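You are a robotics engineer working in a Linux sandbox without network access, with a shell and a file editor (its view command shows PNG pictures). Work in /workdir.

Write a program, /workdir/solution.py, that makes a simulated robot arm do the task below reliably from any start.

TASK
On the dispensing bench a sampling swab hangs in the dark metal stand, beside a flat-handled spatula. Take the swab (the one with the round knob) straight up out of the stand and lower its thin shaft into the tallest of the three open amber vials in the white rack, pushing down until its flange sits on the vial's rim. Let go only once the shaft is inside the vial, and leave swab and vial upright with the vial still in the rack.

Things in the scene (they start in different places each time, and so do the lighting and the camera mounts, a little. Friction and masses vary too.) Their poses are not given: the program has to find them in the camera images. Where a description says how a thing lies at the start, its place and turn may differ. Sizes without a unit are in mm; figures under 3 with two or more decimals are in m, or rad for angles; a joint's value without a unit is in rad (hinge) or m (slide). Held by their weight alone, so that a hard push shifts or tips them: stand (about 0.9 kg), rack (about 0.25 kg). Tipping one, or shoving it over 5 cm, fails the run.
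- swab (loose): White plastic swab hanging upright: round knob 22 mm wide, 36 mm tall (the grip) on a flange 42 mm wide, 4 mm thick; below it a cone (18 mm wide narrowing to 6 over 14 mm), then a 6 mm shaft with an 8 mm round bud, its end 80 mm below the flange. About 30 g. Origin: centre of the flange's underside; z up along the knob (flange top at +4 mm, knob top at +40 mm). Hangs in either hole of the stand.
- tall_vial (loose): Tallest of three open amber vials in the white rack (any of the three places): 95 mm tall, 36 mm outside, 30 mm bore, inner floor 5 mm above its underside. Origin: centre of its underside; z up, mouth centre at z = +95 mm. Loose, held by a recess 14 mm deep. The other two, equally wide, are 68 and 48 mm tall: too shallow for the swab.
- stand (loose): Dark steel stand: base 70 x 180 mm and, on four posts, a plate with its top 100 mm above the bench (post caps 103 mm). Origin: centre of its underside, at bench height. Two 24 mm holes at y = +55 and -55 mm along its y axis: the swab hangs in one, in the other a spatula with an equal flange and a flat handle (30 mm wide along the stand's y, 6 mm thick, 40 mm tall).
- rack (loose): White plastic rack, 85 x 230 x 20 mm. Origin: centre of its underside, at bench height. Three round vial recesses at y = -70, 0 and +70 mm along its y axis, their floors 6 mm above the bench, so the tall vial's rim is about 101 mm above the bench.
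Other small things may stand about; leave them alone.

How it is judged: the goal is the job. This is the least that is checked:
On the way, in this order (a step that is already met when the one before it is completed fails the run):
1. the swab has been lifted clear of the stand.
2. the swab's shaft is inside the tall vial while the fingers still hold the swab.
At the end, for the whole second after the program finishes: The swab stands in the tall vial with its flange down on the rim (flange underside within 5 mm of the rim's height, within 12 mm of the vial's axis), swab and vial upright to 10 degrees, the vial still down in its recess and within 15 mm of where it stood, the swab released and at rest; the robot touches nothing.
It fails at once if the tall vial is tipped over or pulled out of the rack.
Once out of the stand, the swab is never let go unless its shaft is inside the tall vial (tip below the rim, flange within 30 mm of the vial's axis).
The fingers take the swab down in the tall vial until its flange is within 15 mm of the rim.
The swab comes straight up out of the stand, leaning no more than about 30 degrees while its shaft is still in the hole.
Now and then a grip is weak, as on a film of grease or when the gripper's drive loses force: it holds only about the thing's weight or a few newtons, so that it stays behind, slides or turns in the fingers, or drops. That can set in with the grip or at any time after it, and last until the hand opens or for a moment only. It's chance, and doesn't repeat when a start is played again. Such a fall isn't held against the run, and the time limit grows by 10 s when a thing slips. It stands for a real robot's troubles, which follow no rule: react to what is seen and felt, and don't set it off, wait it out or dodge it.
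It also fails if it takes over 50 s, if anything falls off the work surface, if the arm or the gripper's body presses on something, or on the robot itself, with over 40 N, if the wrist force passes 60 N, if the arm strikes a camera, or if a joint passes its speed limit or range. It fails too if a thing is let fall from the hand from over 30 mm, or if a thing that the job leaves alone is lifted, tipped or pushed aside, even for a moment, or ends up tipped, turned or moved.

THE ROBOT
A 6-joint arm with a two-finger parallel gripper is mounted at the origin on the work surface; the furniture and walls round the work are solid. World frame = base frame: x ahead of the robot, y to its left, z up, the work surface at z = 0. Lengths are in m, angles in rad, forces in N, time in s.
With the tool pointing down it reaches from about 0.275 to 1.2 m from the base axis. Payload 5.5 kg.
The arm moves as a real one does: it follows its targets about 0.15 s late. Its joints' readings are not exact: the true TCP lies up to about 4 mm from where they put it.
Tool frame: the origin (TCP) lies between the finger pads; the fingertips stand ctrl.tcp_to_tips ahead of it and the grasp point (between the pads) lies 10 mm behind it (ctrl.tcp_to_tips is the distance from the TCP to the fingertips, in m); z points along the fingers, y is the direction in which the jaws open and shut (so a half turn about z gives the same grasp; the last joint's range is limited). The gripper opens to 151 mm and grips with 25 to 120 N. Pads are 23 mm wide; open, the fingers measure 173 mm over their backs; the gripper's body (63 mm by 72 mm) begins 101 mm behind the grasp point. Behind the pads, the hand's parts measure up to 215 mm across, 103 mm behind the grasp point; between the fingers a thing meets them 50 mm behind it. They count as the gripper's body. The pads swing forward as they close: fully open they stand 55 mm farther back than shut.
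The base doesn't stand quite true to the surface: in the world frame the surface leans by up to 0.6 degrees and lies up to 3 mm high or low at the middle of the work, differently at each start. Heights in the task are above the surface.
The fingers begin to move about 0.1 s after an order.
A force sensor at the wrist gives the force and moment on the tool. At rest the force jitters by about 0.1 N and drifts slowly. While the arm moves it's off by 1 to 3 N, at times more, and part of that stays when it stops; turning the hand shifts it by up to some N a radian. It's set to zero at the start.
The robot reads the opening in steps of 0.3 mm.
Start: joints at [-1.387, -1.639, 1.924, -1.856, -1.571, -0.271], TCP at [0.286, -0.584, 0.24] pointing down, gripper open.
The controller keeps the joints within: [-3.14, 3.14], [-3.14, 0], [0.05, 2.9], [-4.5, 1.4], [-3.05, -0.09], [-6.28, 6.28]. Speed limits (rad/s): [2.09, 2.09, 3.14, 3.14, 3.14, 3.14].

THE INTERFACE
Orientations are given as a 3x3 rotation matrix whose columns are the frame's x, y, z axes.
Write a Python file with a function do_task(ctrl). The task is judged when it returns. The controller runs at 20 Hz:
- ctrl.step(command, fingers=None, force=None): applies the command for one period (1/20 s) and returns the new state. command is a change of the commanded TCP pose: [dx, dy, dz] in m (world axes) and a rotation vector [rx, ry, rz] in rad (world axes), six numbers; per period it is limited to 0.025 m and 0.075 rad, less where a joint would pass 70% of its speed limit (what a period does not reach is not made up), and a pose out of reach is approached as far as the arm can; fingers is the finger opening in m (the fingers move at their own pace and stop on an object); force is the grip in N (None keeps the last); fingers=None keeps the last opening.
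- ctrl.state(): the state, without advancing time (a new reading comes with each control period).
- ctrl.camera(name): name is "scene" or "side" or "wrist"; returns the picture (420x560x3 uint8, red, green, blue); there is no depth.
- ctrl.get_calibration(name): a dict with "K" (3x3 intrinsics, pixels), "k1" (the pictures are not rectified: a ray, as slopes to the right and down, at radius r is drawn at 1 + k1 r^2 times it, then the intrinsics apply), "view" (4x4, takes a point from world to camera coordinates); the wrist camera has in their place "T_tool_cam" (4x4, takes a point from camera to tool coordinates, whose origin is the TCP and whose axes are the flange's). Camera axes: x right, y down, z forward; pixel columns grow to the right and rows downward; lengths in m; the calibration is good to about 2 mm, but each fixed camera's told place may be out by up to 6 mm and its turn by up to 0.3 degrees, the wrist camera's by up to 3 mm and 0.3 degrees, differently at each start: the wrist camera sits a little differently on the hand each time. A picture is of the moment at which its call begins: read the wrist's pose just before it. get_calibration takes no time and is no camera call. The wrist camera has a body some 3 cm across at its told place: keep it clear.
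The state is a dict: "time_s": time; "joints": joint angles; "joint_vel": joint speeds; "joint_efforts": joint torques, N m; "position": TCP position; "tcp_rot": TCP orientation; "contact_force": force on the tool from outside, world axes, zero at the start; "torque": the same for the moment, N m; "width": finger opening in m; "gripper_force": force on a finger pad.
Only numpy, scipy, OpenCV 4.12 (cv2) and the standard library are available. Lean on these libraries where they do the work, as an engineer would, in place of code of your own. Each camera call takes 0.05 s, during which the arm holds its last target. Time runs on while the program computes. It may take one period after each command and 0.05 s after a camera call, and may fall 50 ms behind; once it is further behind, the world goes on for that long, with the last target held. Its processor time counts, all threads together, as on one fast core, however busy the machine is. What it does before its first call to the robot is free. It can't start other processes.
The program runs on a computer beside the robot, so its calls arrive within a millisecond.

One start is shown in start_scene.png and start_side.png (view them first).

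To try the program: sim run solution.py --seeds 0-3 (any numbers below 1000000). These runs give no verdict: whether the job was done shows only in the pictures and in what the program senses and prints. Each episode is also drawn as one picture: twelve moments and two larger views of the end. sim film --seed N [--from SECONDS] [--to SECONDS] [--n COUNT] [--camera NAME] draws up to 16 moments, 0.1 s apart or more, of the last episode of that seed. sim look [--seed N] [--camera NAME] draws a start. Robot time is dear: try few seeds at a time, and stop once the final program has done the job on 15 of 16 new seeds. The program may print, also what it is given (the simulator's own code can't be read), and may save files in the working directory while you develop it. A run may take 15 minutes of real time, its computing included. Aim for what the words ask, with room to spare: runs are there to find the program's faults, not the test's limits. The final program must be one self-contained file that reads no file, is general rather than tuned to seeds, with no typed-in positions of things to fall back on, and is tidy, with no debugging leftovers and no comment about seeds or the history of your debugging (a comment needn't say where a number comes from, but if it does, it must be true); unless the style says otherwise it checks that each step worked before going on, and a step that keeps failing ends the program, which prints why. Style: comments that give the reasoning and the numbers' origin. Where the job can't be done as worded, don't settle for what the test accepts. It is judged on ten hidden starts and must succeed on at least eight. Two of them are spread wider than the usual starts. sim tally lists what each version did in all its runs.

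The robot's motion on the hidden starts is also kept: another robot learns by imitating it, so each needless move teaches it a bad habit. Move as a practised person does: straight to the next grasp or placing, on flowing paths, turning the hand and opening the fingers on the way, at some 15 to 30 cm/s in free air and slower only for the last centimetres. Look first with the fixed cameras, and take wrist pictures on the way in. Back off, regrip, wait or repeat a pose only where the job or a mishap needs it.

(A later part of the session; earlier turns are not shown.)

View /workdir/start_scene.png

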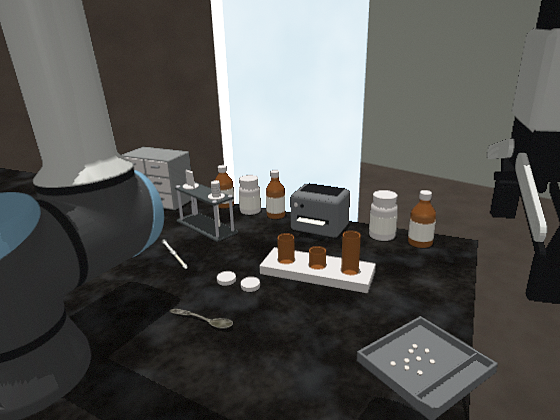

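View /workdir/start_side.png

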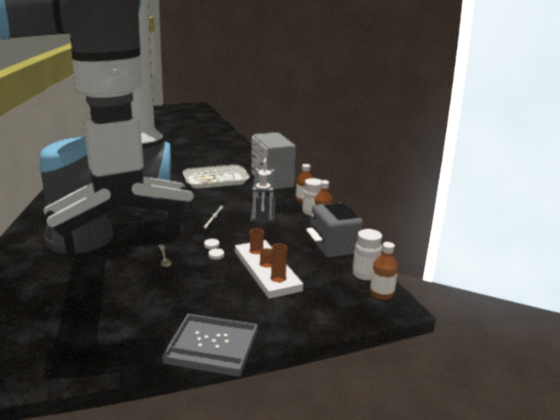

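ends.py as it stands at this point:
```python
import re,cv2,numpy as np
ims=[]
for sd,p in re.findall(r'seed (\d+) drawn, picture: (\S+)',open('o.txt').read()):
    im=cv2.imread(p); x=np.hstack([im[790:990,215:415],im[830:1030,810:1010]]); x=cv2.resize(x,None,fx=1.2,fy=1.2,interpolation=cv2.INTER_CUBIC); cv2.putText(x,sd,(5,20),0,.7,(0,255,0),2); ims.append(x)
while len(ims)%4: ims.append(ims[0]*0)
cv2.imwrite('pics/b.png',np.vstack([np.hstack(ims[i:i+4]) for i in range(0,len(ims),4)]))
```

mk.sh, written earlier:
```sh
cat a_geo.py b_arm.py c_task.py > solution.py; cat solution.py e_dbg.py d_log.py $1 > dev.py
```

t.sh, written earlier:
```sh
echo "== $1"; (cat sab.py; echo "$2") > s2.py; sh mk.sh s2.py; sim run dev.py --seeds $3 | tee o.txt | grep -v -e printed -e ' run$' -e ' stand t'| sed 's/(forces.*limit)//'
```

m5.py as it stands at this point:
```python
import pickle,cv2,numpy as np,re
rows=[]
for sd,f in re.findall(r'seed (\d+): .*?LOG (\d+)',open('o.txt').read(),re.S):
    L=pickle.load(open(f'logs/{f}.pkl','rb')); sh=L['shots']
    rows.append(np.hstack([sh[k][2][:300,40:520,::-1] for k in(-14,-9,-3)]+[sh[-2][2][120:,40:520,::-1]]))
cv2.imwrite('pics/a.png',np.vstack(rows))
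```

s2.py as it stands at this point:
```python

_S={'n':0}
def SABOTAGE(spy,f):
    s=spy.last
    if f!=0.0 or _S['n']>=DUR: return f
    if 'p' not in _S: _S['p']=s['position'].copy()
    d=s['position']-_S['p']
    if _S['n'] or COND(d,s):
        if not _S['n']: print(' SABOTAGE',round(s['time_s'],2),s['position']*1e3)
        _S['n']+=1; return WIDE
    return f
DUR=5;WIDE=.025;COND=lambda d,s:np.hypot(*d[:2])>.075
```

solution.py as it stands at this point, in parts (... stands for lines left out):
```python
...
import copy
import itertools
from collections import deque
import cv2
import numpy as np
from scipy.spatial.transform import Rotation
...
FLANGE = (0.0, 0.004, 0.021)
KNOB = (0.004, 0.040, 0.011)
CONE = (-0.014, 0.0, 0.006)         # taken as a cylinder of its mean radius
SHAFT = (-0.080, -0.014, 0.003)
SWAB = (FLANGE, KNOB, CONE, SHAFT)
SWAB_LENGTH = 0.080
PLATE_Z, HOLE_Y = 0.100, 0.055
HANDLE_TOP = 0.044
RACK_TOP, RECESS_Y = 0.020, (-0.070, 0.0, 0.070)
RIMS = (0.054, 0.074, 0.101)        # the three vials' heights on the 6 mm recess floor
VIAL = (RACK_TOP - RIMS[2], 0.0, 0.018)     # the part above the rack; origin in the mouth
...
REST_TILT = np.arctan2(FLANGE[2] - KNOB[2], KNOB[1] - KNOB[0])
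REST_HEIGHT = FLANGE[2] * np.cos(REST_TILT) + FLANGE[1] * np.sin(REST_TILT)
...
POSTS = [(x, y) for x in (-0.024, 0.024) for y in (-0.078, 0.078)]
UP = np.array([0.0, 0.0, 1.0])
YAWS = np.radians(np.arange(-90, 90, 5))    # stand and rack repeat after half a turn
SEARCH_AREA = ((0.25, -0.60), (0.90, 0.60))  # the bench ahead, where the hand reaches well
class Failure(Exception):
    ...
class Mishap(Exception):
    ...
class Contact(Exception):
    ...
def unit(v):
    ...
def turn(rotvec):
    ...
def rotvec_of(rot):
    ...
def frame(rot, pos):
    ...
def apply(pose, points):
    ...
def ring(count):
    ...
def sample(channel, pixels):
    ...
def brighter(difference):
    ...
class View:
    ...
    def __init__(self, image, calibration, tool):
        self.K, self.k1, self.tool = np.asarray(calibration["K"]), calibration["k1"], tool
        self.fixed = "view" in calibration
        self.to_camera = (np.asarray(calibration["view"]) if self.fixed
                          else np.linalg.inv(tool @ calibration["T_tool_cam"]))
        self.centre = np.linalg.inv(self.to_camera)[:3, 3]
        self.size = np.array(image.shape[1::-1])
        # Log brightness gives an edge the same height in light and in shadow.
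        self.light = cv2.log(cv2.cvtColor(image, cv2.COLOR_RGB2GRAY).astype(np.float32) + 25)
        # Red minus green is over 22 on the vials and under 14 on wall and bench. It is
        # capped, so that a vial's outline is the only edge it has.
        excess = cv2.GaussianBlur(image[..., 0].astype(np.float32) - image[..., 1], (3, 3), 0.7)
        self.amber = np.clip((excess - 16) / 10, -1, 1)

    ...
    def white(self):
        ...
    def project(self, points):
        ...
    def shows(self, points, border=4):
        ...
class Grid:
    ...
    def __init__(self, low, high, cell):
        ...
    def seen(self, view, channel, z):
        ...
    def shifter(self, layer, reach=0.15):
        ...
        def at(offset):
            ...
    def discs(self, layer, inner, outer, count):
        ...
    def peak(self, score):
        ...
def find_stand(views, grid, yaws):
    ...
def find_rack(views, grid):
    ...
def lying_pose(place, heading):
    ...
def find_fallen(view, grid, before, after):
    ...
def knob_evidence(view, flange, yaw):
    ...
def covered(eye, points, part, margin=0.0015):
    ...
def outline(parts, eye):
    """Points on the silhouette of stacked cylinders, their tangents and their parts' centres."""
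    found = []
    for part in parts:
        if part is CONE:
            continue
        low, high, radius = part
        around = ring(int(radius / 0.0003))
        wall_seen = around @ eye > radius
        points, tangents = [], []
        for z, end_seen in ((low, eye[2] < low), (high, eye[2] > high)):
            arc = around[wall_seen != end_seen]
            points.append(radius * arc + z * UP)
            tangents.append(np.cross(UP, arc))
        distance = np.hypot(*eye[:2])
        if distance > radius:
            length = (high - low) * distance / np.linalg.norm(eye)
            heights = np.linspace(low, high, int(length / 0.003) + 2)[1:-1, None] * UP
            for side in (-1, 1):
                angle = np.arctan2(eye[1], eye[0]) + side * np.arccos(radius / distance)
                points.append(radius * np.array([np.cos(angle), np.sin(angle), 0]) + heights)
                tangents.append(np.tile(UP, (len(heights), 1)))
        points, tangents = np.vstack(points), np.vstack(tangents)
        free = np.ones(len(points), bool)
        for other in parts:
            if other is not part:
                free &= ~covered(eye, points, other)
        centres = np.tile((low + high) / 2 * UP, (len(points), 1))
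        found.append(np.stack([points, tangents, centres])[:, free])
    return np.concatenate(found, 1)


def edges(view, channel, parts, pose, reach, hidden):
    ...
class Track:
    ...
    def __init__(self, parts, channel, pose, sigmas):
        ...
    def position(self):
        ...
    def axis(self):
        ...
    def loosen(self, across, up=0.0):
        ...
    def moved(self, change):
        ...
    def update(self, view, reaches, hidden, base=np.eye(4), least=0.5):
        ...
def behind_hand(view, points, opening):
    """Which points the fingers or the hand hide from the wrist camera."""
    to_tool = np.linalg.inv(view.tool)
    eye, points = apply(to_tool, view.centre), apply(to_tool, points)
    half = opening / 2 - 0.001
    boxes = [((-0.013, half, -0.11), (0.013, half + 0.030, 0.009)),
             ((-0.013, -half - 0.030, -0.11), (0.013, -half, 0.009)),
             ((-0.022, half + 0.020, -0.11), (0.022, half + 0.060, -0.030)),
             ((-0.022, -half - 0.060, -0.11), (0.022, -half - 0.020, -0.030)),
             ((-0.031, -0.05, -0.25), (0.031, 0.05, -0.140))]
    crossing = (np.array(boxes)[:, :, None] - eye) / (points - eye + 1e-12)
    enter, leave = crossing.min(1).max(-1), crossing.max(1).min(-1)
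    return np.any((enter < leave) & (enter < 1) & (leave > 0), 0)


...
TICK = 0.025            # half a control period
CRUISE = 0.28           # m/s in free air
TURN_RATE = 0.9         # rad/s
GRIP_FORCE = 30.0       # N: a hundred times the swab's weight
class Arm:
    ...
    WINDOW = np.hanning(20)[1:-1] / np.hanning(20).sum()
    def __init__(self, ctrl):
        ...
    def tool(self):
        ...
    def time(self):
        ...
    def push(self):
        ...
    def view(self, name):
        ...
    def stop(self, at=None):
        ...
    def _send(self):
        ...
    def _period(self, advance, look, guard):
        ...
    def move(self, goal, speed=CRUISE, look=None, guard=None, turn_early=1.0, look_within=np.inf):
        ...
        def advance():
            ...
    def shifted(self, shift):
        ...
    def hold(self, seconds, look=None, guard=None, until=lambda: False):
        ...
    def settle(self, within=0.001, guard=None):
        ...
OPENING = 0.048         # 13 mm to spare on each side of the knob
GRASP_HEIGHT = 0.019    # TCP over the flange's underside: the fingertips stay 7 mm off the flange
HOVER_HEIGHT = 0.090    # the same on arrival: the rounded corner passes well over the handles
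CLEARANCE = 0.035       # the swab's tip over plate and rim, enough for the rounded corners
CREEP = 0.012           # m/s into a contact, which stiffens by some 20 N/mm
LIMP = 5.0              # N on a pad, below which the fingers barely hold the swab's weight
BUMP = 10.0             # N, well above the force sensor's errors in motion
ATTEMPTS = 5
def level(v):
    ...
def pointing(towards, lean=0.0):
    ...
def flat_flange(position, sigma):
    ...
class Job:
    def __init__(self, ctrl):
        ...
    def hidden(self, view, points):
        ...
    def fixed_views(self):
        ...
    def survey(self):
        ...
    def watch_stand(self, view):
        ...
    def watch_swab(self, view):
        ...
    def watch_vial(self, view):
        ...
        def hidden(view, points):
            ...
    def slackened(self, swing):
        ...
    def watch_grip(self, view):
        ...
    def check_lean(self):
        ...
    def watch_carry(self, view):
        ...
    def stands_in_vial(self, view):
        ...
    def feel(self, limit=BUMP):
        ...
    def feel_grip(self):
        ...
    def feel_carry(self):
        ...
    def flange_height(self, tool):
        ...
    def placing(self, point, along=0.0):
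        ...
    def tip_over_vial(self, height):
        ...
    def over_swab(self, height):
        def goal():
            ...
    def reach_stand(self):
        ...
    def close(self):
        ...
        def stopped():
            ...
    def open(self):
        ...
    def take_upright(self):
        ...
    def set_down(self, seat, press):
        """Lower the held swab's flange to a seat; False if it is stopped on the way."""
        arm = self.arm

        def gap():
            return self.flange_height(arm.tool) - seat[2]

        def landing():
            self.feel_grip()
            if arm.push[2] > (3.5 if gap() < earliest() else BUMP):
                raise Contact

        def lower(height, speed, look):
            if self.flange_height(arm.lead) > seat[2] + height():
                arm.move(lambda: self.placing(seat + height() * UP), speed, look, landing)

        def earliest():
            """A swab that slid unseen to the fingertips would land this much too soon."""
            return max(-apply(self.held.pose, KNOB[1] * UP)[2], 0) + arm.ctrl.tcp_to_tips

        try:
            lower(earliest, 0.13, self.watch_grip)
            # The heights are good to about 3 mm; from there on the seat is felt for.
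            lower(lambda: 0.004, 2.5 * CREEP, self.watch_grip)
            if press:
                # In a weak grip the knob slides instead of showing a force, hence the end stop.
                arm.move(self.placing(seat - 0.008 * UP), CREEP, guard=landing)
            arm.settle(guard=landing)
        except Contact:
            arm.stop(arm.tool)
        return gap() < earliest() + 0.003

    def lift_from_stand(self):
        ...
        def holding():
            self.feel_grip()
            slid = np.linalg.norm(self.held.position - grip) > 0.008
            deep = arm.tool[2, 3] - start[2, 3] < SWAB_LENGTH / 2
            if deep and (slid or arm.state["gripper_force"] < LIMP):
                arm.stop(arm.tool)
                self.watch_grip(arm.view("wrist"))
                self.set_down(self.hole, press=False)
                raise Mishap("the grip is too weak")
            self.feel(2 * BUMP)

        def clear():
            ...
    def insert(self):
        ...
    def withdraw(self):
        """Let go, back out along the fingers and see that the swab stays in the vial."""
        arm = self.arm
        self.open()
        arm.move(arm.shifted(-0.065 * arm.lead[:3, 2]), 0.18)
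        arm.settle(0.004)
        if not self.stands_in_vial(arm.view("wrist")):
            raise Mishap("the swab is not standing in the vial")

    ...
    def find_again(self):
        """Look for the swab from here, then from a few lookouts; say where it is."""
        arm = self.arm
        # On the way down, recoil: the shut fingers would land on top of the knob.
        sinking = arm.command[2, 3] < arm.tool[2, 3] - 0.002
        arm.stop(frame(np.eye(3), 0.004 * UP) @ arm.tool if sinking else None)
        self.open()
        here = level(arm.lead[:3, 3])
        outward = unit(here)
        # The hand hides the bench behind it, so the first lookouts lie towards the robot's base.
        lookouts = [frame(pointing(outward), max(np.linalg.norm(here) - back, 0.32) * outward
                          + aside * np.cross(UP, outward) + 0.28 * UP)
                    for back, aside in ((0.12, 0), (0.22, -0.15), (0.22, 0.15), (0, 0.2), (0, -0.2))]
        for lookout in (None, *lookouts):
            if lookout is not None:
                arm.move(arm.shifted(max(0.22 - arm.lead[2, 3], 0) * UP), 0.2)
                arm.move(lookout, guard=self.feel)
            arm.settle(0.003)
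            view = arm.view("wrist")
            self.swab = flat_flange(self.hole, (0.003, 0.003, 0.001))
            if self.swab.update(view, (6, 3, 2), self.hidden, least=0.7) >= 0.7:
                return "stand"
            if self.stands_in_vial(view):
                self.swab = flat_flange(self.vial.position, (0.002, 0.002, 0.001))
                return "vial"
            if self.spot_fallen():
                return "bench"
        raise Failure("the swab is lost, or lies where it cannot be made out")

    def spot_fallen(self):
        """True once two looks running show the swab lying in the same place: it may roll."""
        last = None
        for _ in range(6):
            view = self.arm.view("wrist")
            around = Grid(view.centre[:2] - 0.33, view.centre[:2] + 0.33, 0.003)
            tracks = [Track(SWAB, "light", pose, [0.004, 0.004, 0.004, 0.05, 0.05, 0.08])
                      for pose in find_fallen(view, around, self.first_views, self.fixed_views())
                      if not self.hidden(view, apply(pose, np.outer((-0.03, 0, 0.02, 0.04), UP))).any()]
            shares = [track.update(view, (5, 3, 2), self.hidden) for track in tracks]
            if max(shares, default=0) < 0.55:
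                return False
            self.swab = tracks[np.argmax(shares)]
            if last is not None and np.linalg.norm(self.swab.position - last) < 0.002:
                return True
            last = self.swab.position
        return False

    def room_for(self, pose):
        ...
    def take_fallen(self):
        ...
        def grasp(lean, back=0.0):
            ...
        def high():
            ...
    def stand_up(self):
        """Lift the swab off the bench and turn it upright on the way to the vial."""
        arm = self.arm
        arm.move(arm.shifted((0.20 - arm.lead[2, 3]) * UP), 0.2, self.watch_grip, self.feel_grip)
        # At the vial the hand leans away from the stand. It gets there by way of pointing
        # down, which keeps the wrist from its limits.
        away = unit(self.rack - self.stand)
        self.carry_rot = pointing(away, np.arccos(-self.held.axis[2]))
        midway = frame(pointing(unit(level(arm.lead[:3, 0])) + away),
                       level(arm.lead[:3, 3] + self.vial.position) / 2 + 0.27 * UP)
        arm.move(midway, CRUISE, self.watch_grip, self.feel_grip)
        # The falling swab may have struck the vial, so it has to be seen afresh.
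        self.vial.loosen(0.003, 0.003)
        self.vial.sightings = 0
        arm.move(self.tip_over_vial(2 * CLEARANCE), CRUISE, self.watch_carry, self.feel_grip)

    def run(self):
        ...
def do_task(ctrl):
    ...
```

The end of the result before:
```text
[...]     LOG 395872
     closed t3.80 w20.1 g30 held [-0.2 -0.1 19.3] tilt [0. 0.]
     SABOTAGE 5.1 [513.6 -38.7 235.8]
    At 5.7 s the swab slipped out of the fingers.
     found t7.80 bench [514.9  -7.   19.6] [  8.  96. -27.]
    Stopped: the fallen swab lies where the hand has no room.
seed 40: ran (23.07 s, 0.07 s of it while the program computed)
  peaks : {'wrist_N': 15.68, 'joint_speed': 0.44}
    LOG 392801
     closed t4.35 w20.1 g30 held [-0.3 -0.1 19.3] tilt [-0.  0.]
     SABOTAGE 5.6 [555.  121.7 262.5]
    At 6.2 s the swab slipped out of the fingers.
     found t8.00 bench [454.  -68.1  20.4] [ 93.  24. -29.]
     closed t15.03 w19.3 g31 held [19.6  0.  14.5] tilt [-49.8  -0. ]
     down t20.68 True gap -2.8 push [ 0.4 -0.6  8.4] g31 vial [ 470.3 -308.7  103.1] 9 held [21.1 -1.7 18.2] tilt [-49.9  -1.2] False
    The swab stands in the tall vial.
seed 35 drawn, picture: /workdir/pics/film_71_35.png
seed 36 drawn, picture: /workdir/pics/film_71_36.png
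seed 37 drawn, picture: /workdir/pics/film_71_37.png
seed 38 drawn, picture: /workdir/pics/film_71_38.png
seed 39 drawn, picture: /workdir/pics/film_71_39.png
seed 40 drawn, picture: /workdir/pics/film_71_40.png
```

```bash
cd /workdir; rm logs/401159.pkl; python3 - <<'E'
import cv2,numpy as np
ims=[]
for s in range(35,41):
    x=cv2.imread(f'pics/film_71_{s}.png')[675:]; x=cv2.resize(x,None,fx=.8,fy=.8); cv2.putText(x,str(s),(200,30),0,1,(0,255,0),2); ims.append(x)
cv2.imwrite('pics/a.png',np.vstack([np.hstack(ims[i:i+2]) for i in (0,2,4)]))
E
```

View /workdir/pics/a.png

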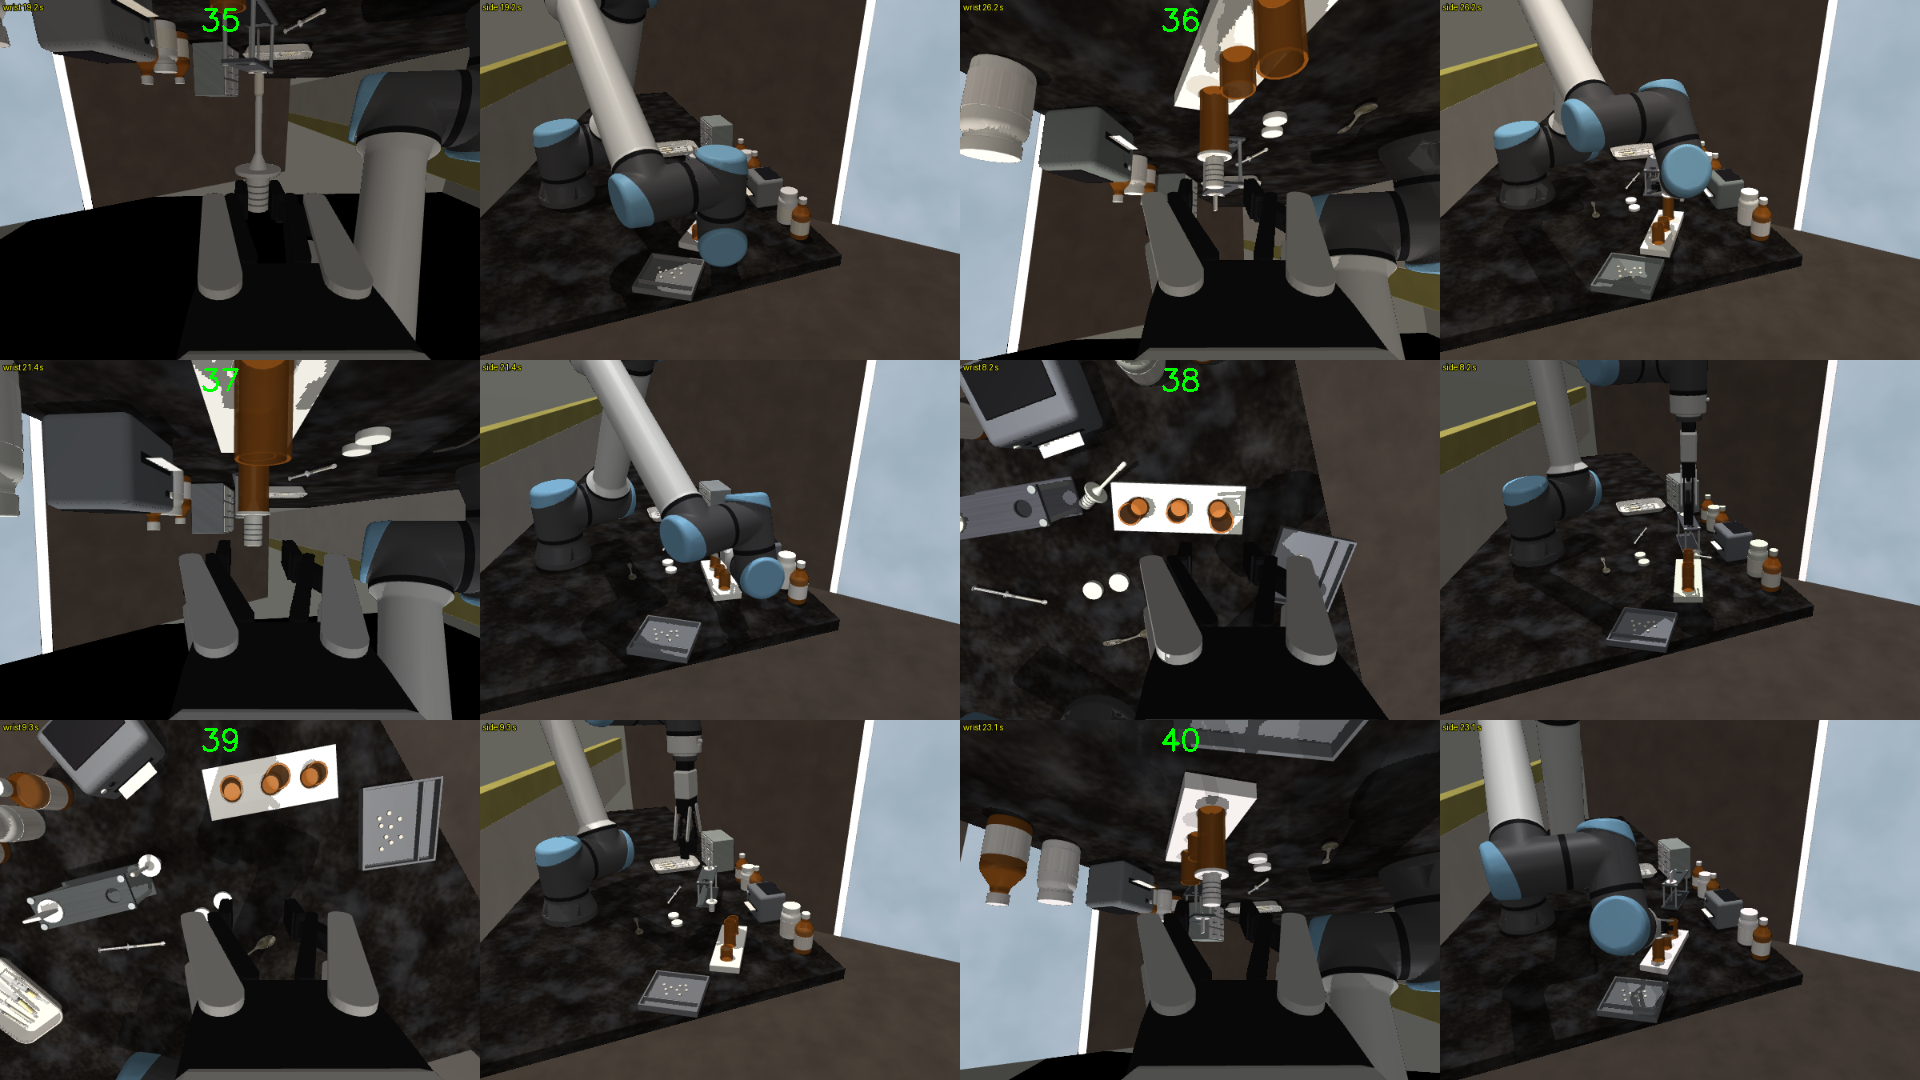

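```bash
cd /workdir; python3 - <<'E'
s=open('c_task.py').read()
s=s.replace('''        arm.move(midway, CRUISE, self.watch_grip, self.feel_grip)
        # The falling swab may have struck the vial, so it has to be seen afresh.
        self.vial.loosen(0.003, 0.003)
        self.vial.sightings = 0
''','''        arm.move(midway, CRUISE, self.watch_carry, self.feel_grip)
        # The camera's mounting error turns with the hand, and so no longer cancels.
        self.vial.loosen(0.003, 0.003)
''')
s=s.replace('''        self.open()
        here = level(arm.lead[:3, 3])''','''        self.open()
        # A falling swab may strike the vial, so that has to be seen afresh too.
        self.vial.sightings = 0
        here = level(arm.lead[:3, 3])''')
s=s.replace('''            view = self.arm.view("wrist")
            around =''','''            view = self.arm.view("wrist")
            self.watch_vial(view)
            around =''')
s=s.replace('''            deep = arm.tool[2, 3] - start[2, 3] < SWAB_LENGTH / 2
''','''            # The hand needs up to 30 mm to stop, and the tip must still be in the hole then.
            deep = arm.tool[2, 3] - start[2, 3] < SWAB_LENGTH - 0.030
''')
s=s.replace('''        def lower(height, speed, look):
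            if self.flange_height(arm.lead) > seat[2] + height():
                arm.move(lambda: self.placing(seat + height() * UP), speed, look, landing)

        def earliest():
            """A swab that slid unseen to the fingertips would land this much too soon."""
            return max(-apply(self.held.pose, KNOB[1] * UP)[2], 0) + arm.ctrl.tcp_to_tips

''','''        def lower(height, speed):
            if self.flange_height(arm.lead) > seat[2] + height():
                arm.move(lambda: self.placing(seat + height() * UP), speed, self.watch_grip, landing)

''').replace('''        def landing():
''','''        def earliest():
            """A swab that slid unseen to the fingertips would land this much too soon."""
            return max(-apply(self.held.pose, KNOB[1] * UP)[2], 0) + arm.ctrl.tcp_to_tips

        def landing():
''').replace("lower(earliest, 0.13, self.watch_grip)","lower(earliest, 0.13)").replace("2.5 * CREEP, self.watch_grip)","2.5 * CREEP)")
open('c_task.py','w').write(s)
s=open('a_geo.py').read()
s=s.replace('''    half = opening / 2 - 0.001
''','''    half = opening / 2 - 0.001
    # Boxes in the tool frame round the two fingers, their linkages and the gripper's body.
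''').replace('''Red minus green is over 22 on the vials and under 14 on wall and bench. It is
        # capped, so that a vial's outline is the only edge it has.''','''Red minus green is about 25 or more on the vials, about 12 or less on wall and bench.
        # It is capped, so that a vial's outline is the only edge it has.''')
s=s.replace("        if part is CONE:\n","        if part is CONE:    # not a true cylinder: it only serves to hide other parts\n")
open('a_geo.py','w').write(s)
import numpy as np
q=[-1.387,-1.6387,1.9242,-1.8563,-1.5708,-0.271]
for nm,d,a in(('ur10e',[.1807,0,0,.17415,.11985,.11655],[0,-.6127,-.57155,0,0,0]),('ur10',[.1273,0,0,.1639,.1157,.0922],[0,-.612,-.5723,0,0,0])):
    T=np.eye(4);al=[np.pi/2,0,0,np.pi/2,-np.pi/2,0]
    for i in range(5):
        c,s_,ca,sa=np.cos(q[i]),np.sin(q[i]),np.cos(al[i]),np.sin(al[i]);T=T@np.array([[c,-s_*ca,s_*sa,a[i]*c],[s_,c*ca,-c*sa,a[i]*s_],[0,sa,ca,d[i]],[0,0,0,1]])
    print(nm,T[:3,3],T[2,3]-.24)
E
sh t.sh drop "DUR=5;WIDE=.025;COND=lambda d,s:np.hypot(*d[:2])>.075" 35; python3 -m pyflakes solution.py; awk 'length>104' solution.py; wc -l solution.py
```

```text
ur10e [-0.28575298  0.58430797  0.63101866] 0.3910186624927937
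ur10 [-0.27505736  0.5828554   0.57670903] 0.3367090325118649
== drop
seed 35: ran (19.28 s, 0.23 s of it while the program computed)
  peaks : {'wrist_N': 5.56, 'joint_speed': 0.36}
    LOG 399819
     closed t3.75 w20.1 g30 held [-0.2 -0.1 19.2] tilt [0. 0.]
     SABOTAGE 5.0 [499.5 -60.6 235. ]
    At 5.5 s the swab slipped out of the fingers.
     found t7.62 bench [ 608.  -228.6   24.5] [-94. -11. -31.]
     closed t12.13 w19.6 g31 held [24.2 -0.   2.6] tilt [-57.3  -0. ]
    Stopped: the wrist camera cannot make out the tall vial.
seed 35 drawn, picture: /workdir/pics/film_72_35.png
        dimmest = np.min([layers[z](plan @ (z, y)) for z in (0.018, 0.032) for y in (-0.006, 0, 0.006)], 0)
            arm.move(lambda: self.placing(crest, -SWAB_LENGTH), CRUISE, self.watch_carry, self.feel_carry)
1022 solution.py
```

```bash
cd /workdir; python3 - <<'E'
import pickle,cv2,numpy as np
L=pickle.load(open('logs/399819.pkl','rb')); sh=[s for s in L['shots'] if s[0]=='wrist' and s[1]['time_s']>5.6][::4][:12]
ims=[cv2.putText(cv2.resize(im[...,::-1],None,fx=.8,fy=.8),'%.1f'%s['time_s'],(5,20),0,.7,(0,255,0),2) for n,s,im in sh]
cv2.imwrite('pics/a.png',np.vstack([np.hstack(ims[i:i+4]) for i in (0,4,8)]))
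E
wc -l a_geo.py b_arm.py c_task.py
```

View /workdir/pics/a.png

```text
  403 a_geo.py
  113 b_arm.py
  506 c_task.py
 1022 total
```

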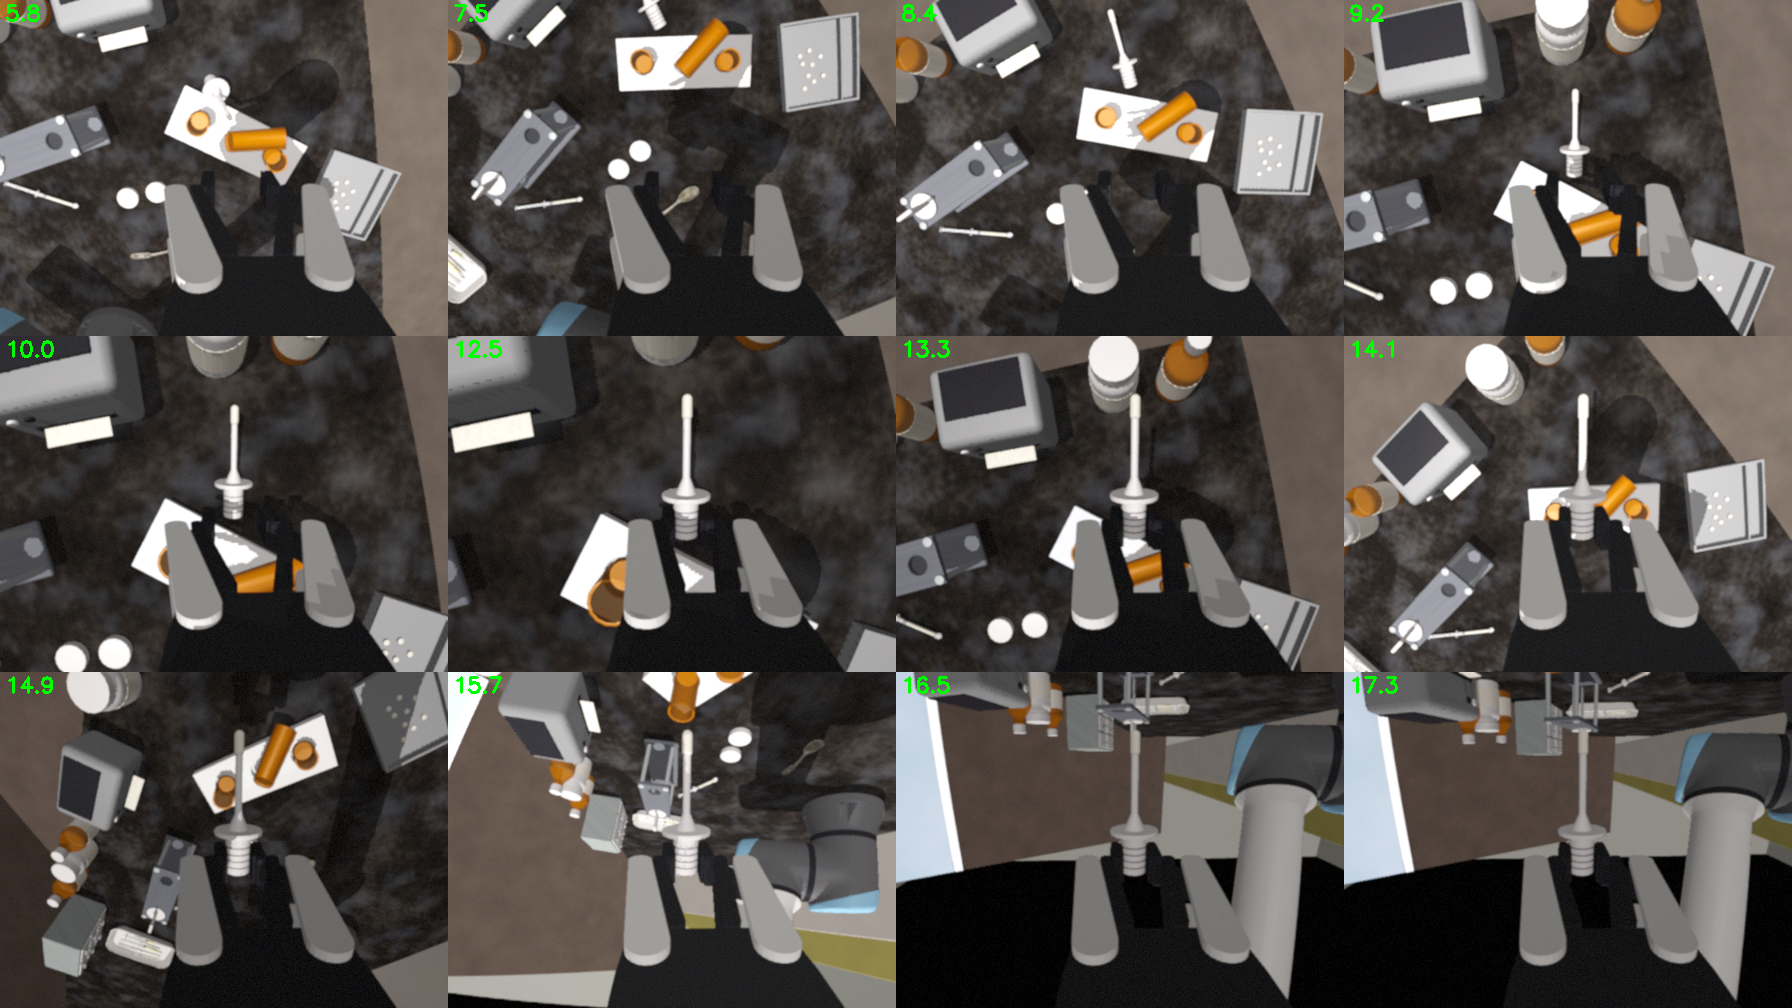

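```bash
cd /workdir; python3 - <<'E'
s=open('c_task.py').read()
s=s.replace("the wrist camera cannot make out the tall vial","the tall vial is not seen standing in its place")
s=s.replace("""            arm.move(lambda: self.placing(crest, -SWAB_LENGTH), CRUISE, self.watch_carry, self.feel_carry)""","""            arm.move(lambda: self.placing(crest, -SWAB_LENGTH), CRUISE,
                     self.watch_carry, self.feel_carry)""")
open('c_task.py','w').write(s)
s=open('a_geo.py').read()
s=s.replace("""        dimmest = np.min([layers[z](plan @ (z, y)) for z in (0.018, 0.032) for y in (-0.006, 0, 0.006)], 0)""","""        dimmest = np.min([layers[z](plan @ (z, y))
                          for z in (0.018, 0.032) for y in (-0.006, 0, 0.006)], 0)""")
open('a_geo.py','w').write(s)
E
sh mk.sh; sim run solution.py --seeds 1000-1015 > o.txt; grep -v -e drawn -e printed o.txt | sed 's/(forces.*limit)//'; python3 ends.py
```

View /workdir/pics/b.png

```text
seed 1000: ran (11.65 s)
  peaks : {'wrist_N': 13.08, 'joint_speed': 0.38}
    The swab stands in the tall vial.
seed 1001: ran (11.6 s)
  peaks : {'wrist_N': 15.48, 'joint_speed': 0.39}
    The swab stands in the tall vial.
seed 1002: ran (14.05 s)
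  peaks : {'wrist_N': 5.4, 'joint_speed': 0.39}
    At 4.8 s the grip is too weak.
    The swab stands in the tall vial.
seed 1003: ran (10.9 s)
  peaks : {'wrist_N': 12.07, 'joint_speed': 0.35}
    The swab stands in the tall vial.
seed 1004: ran (11.5 s)
  peaks : {'wrist_N': 13.61, 'joint_speed': 0.36}
    The swab stands in the tall vial.
seed 1005: ran (11.45 s)
  peaks : {'wrist_N': 16.25, 'joint_speed': 0.34}
    The swab stands in the tall vial.
seed 1006: ran (12.7 s)
  peaks : {'wrist_N': 11.36, 'joint_speed': 0.35}
    The swab stands in the tall vial.
seed 1007: ran (10.95 s)
  peaks : {'wrist_N': 16.22, 'joint_speed': 0.37}
    The swab stands in the tall vial.
seed 1008: ran (11.0 s)
  peaks : {'wrist_N': 14.64, 'joint_speed': 0.37}
    The swab stands in the tall vial.
seed 1009: ran (11.55 s)
  peaks : {'wrist_N': 11.02, 'joint_speed': 0.36}
    The swab stands in the tall vial.
seed 1010: ran (11.65 s)
  peaks : {'wrist_N': 14.35, 'joint_speed': 0.32}
    The swab stands in the tall vial.
seed 1011: ran (11.2 s)
  peaks : {'wrist_N': 15.61, 'joint_speed': 0.34}
    The swab stands in the tall vial.
seed 1012: ran (12.55 s)
  peaks : {'wrist_N': 12.13, 'joint_speed': 0.3}
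    The swab stands in the tall vial.
seed 1013: ran (12.05 s)
  peaks : {'wrist_N': 13.67, 'joint_speed': 0.32}
    The swab stands in the tall vial.
seed 1014: ran (11.35 s)
  peaks : {'wrist_N': 11.64, 'joint_speed': 0.38}
    The swab stands in the tall vial.
seed 1015: ran (11.25 s)
  peaks : {'wrist_N': 16.64, 'joint_speed': 0.39}
    The swab stands in the tall vial.
16 run
```

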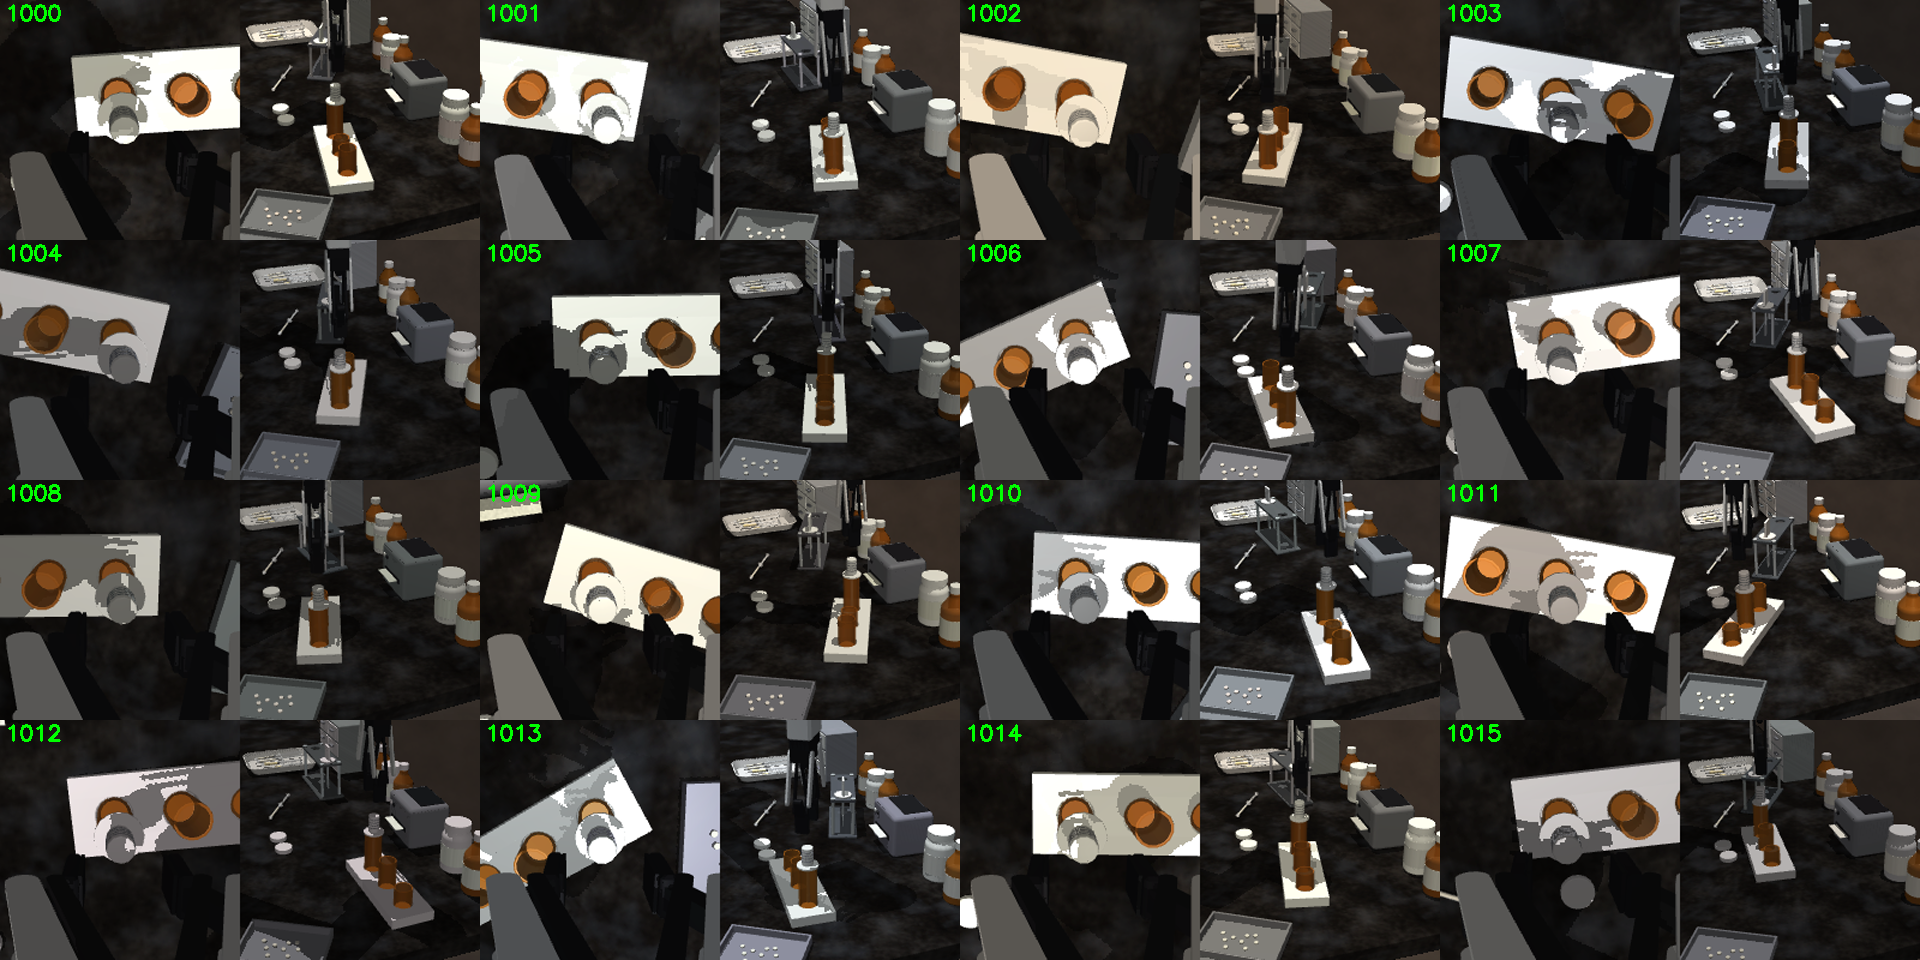

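```bash
cd /workdir; sim film --seed 1002 --from 4 --to 13 --n 12 --camera wrist | tee f.txt; cp $(sed 's/picture: //' f.txt) pics/a.png; sim tally | tail -25; python3 -c "import ast;ast.parse(open('solution.py').read());print('parses')"; grep -n -i -E "seed|debug|pickle|open\(|sabot|^import|^from|print\(" solution.py; cat a_geo.py b_arm.py c_task.py | cmp - solution.py && echo same
```

View /workdir/pics/a.png

```text
picture: /workdir/pics/part_1_1002.png
versions 1-5: 49 runs
version 6, dev.py: 8 runs, on seeds 20-27; peak wrist force 19 N, highest fall 0 mm, largest shift of a thing to be left alone 0 mm
version 7, dev.py: 1 runs, on seeds 30; peak wrist force 13 N, highest fall 46 mm, largest shift of a thing to be left alone 0 mm
version 8, dev.py: 1 runs, on seeds 31; peak wrist force 61 N, highest fall 32 mm, largest shift of a thing to be left alone 3 mm
version 9, dev.py: 1 runs, on seeds 19; peak wrist force 19 N, highest fall 92 mm, largest shift of a thing to be left alone 1 mm
version 10, dev.py: 1 runs, on seeds 31; peak wrist force 47 N, highest fall 31 mm, largest shift of a thing to be left alone 1 mm
version 11, dev.py: 1 runs, on seeds 32; peak wrist force 19 N, highest fall 52 mm, largest shift of a thing to be left alone 0 mm
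version 12, dev.py: 1 runs, on seeds 33; peak wrist force 15 N, highest fall 0 mm, largest shift of a thing to be left alone 0 mm
version 13, dev.py: 1 runs, on seeds 34; peak wrist force 17 N, highest fall 0 mm, largest shift of a thing to be left alone 0 mm
version 14, dev.py: 1 runs, on seeds 31; peak wrist force 25 N, highest fall 31 mm, largest shift of a thing to be left alone 2 mm
version 15, dev.py: 6 runs, on seeds 35-40; peak wrist force 22 N, highest fall 121 mm, largest shift of a thing to be left alone 101 mm
version 16, dev.py: 1 runs, on seeds 35; peak wrist force 6 N, highest fall 98 mm, largest shift of a thing to be left alone 101 mm
version 17, solution.py as it stands: 16 runs, on seeds 1000-1015; peak wrist force 17 N, highest fall 0 mm, largest shift of a thing to be left alone 0 mm
parses
7:import copy
8:import itertools
9:from collections import deque
11:import cv2
12:import numpy as np
13:from scipy.spatial.transform import Rotation
750:    def open(self):
852:            print(f"At {arm.time:.1f} s the swab met something on its way into the vial.")
862:        self.open()
876:        self.open()
1011:                print(f"At {self.arm.time:.1f} s {mishap}.")
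1020:        print("The swab stands in the tall vial.")
1024:        print(f"Stopped: {reason}.")
same
```

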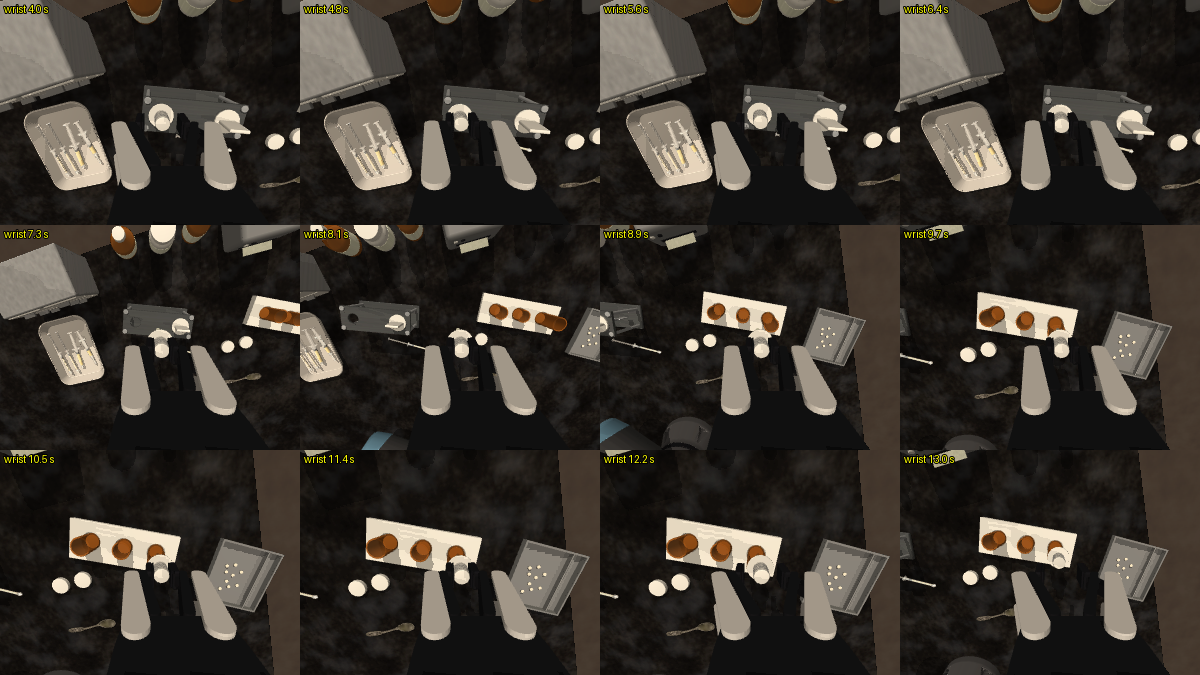

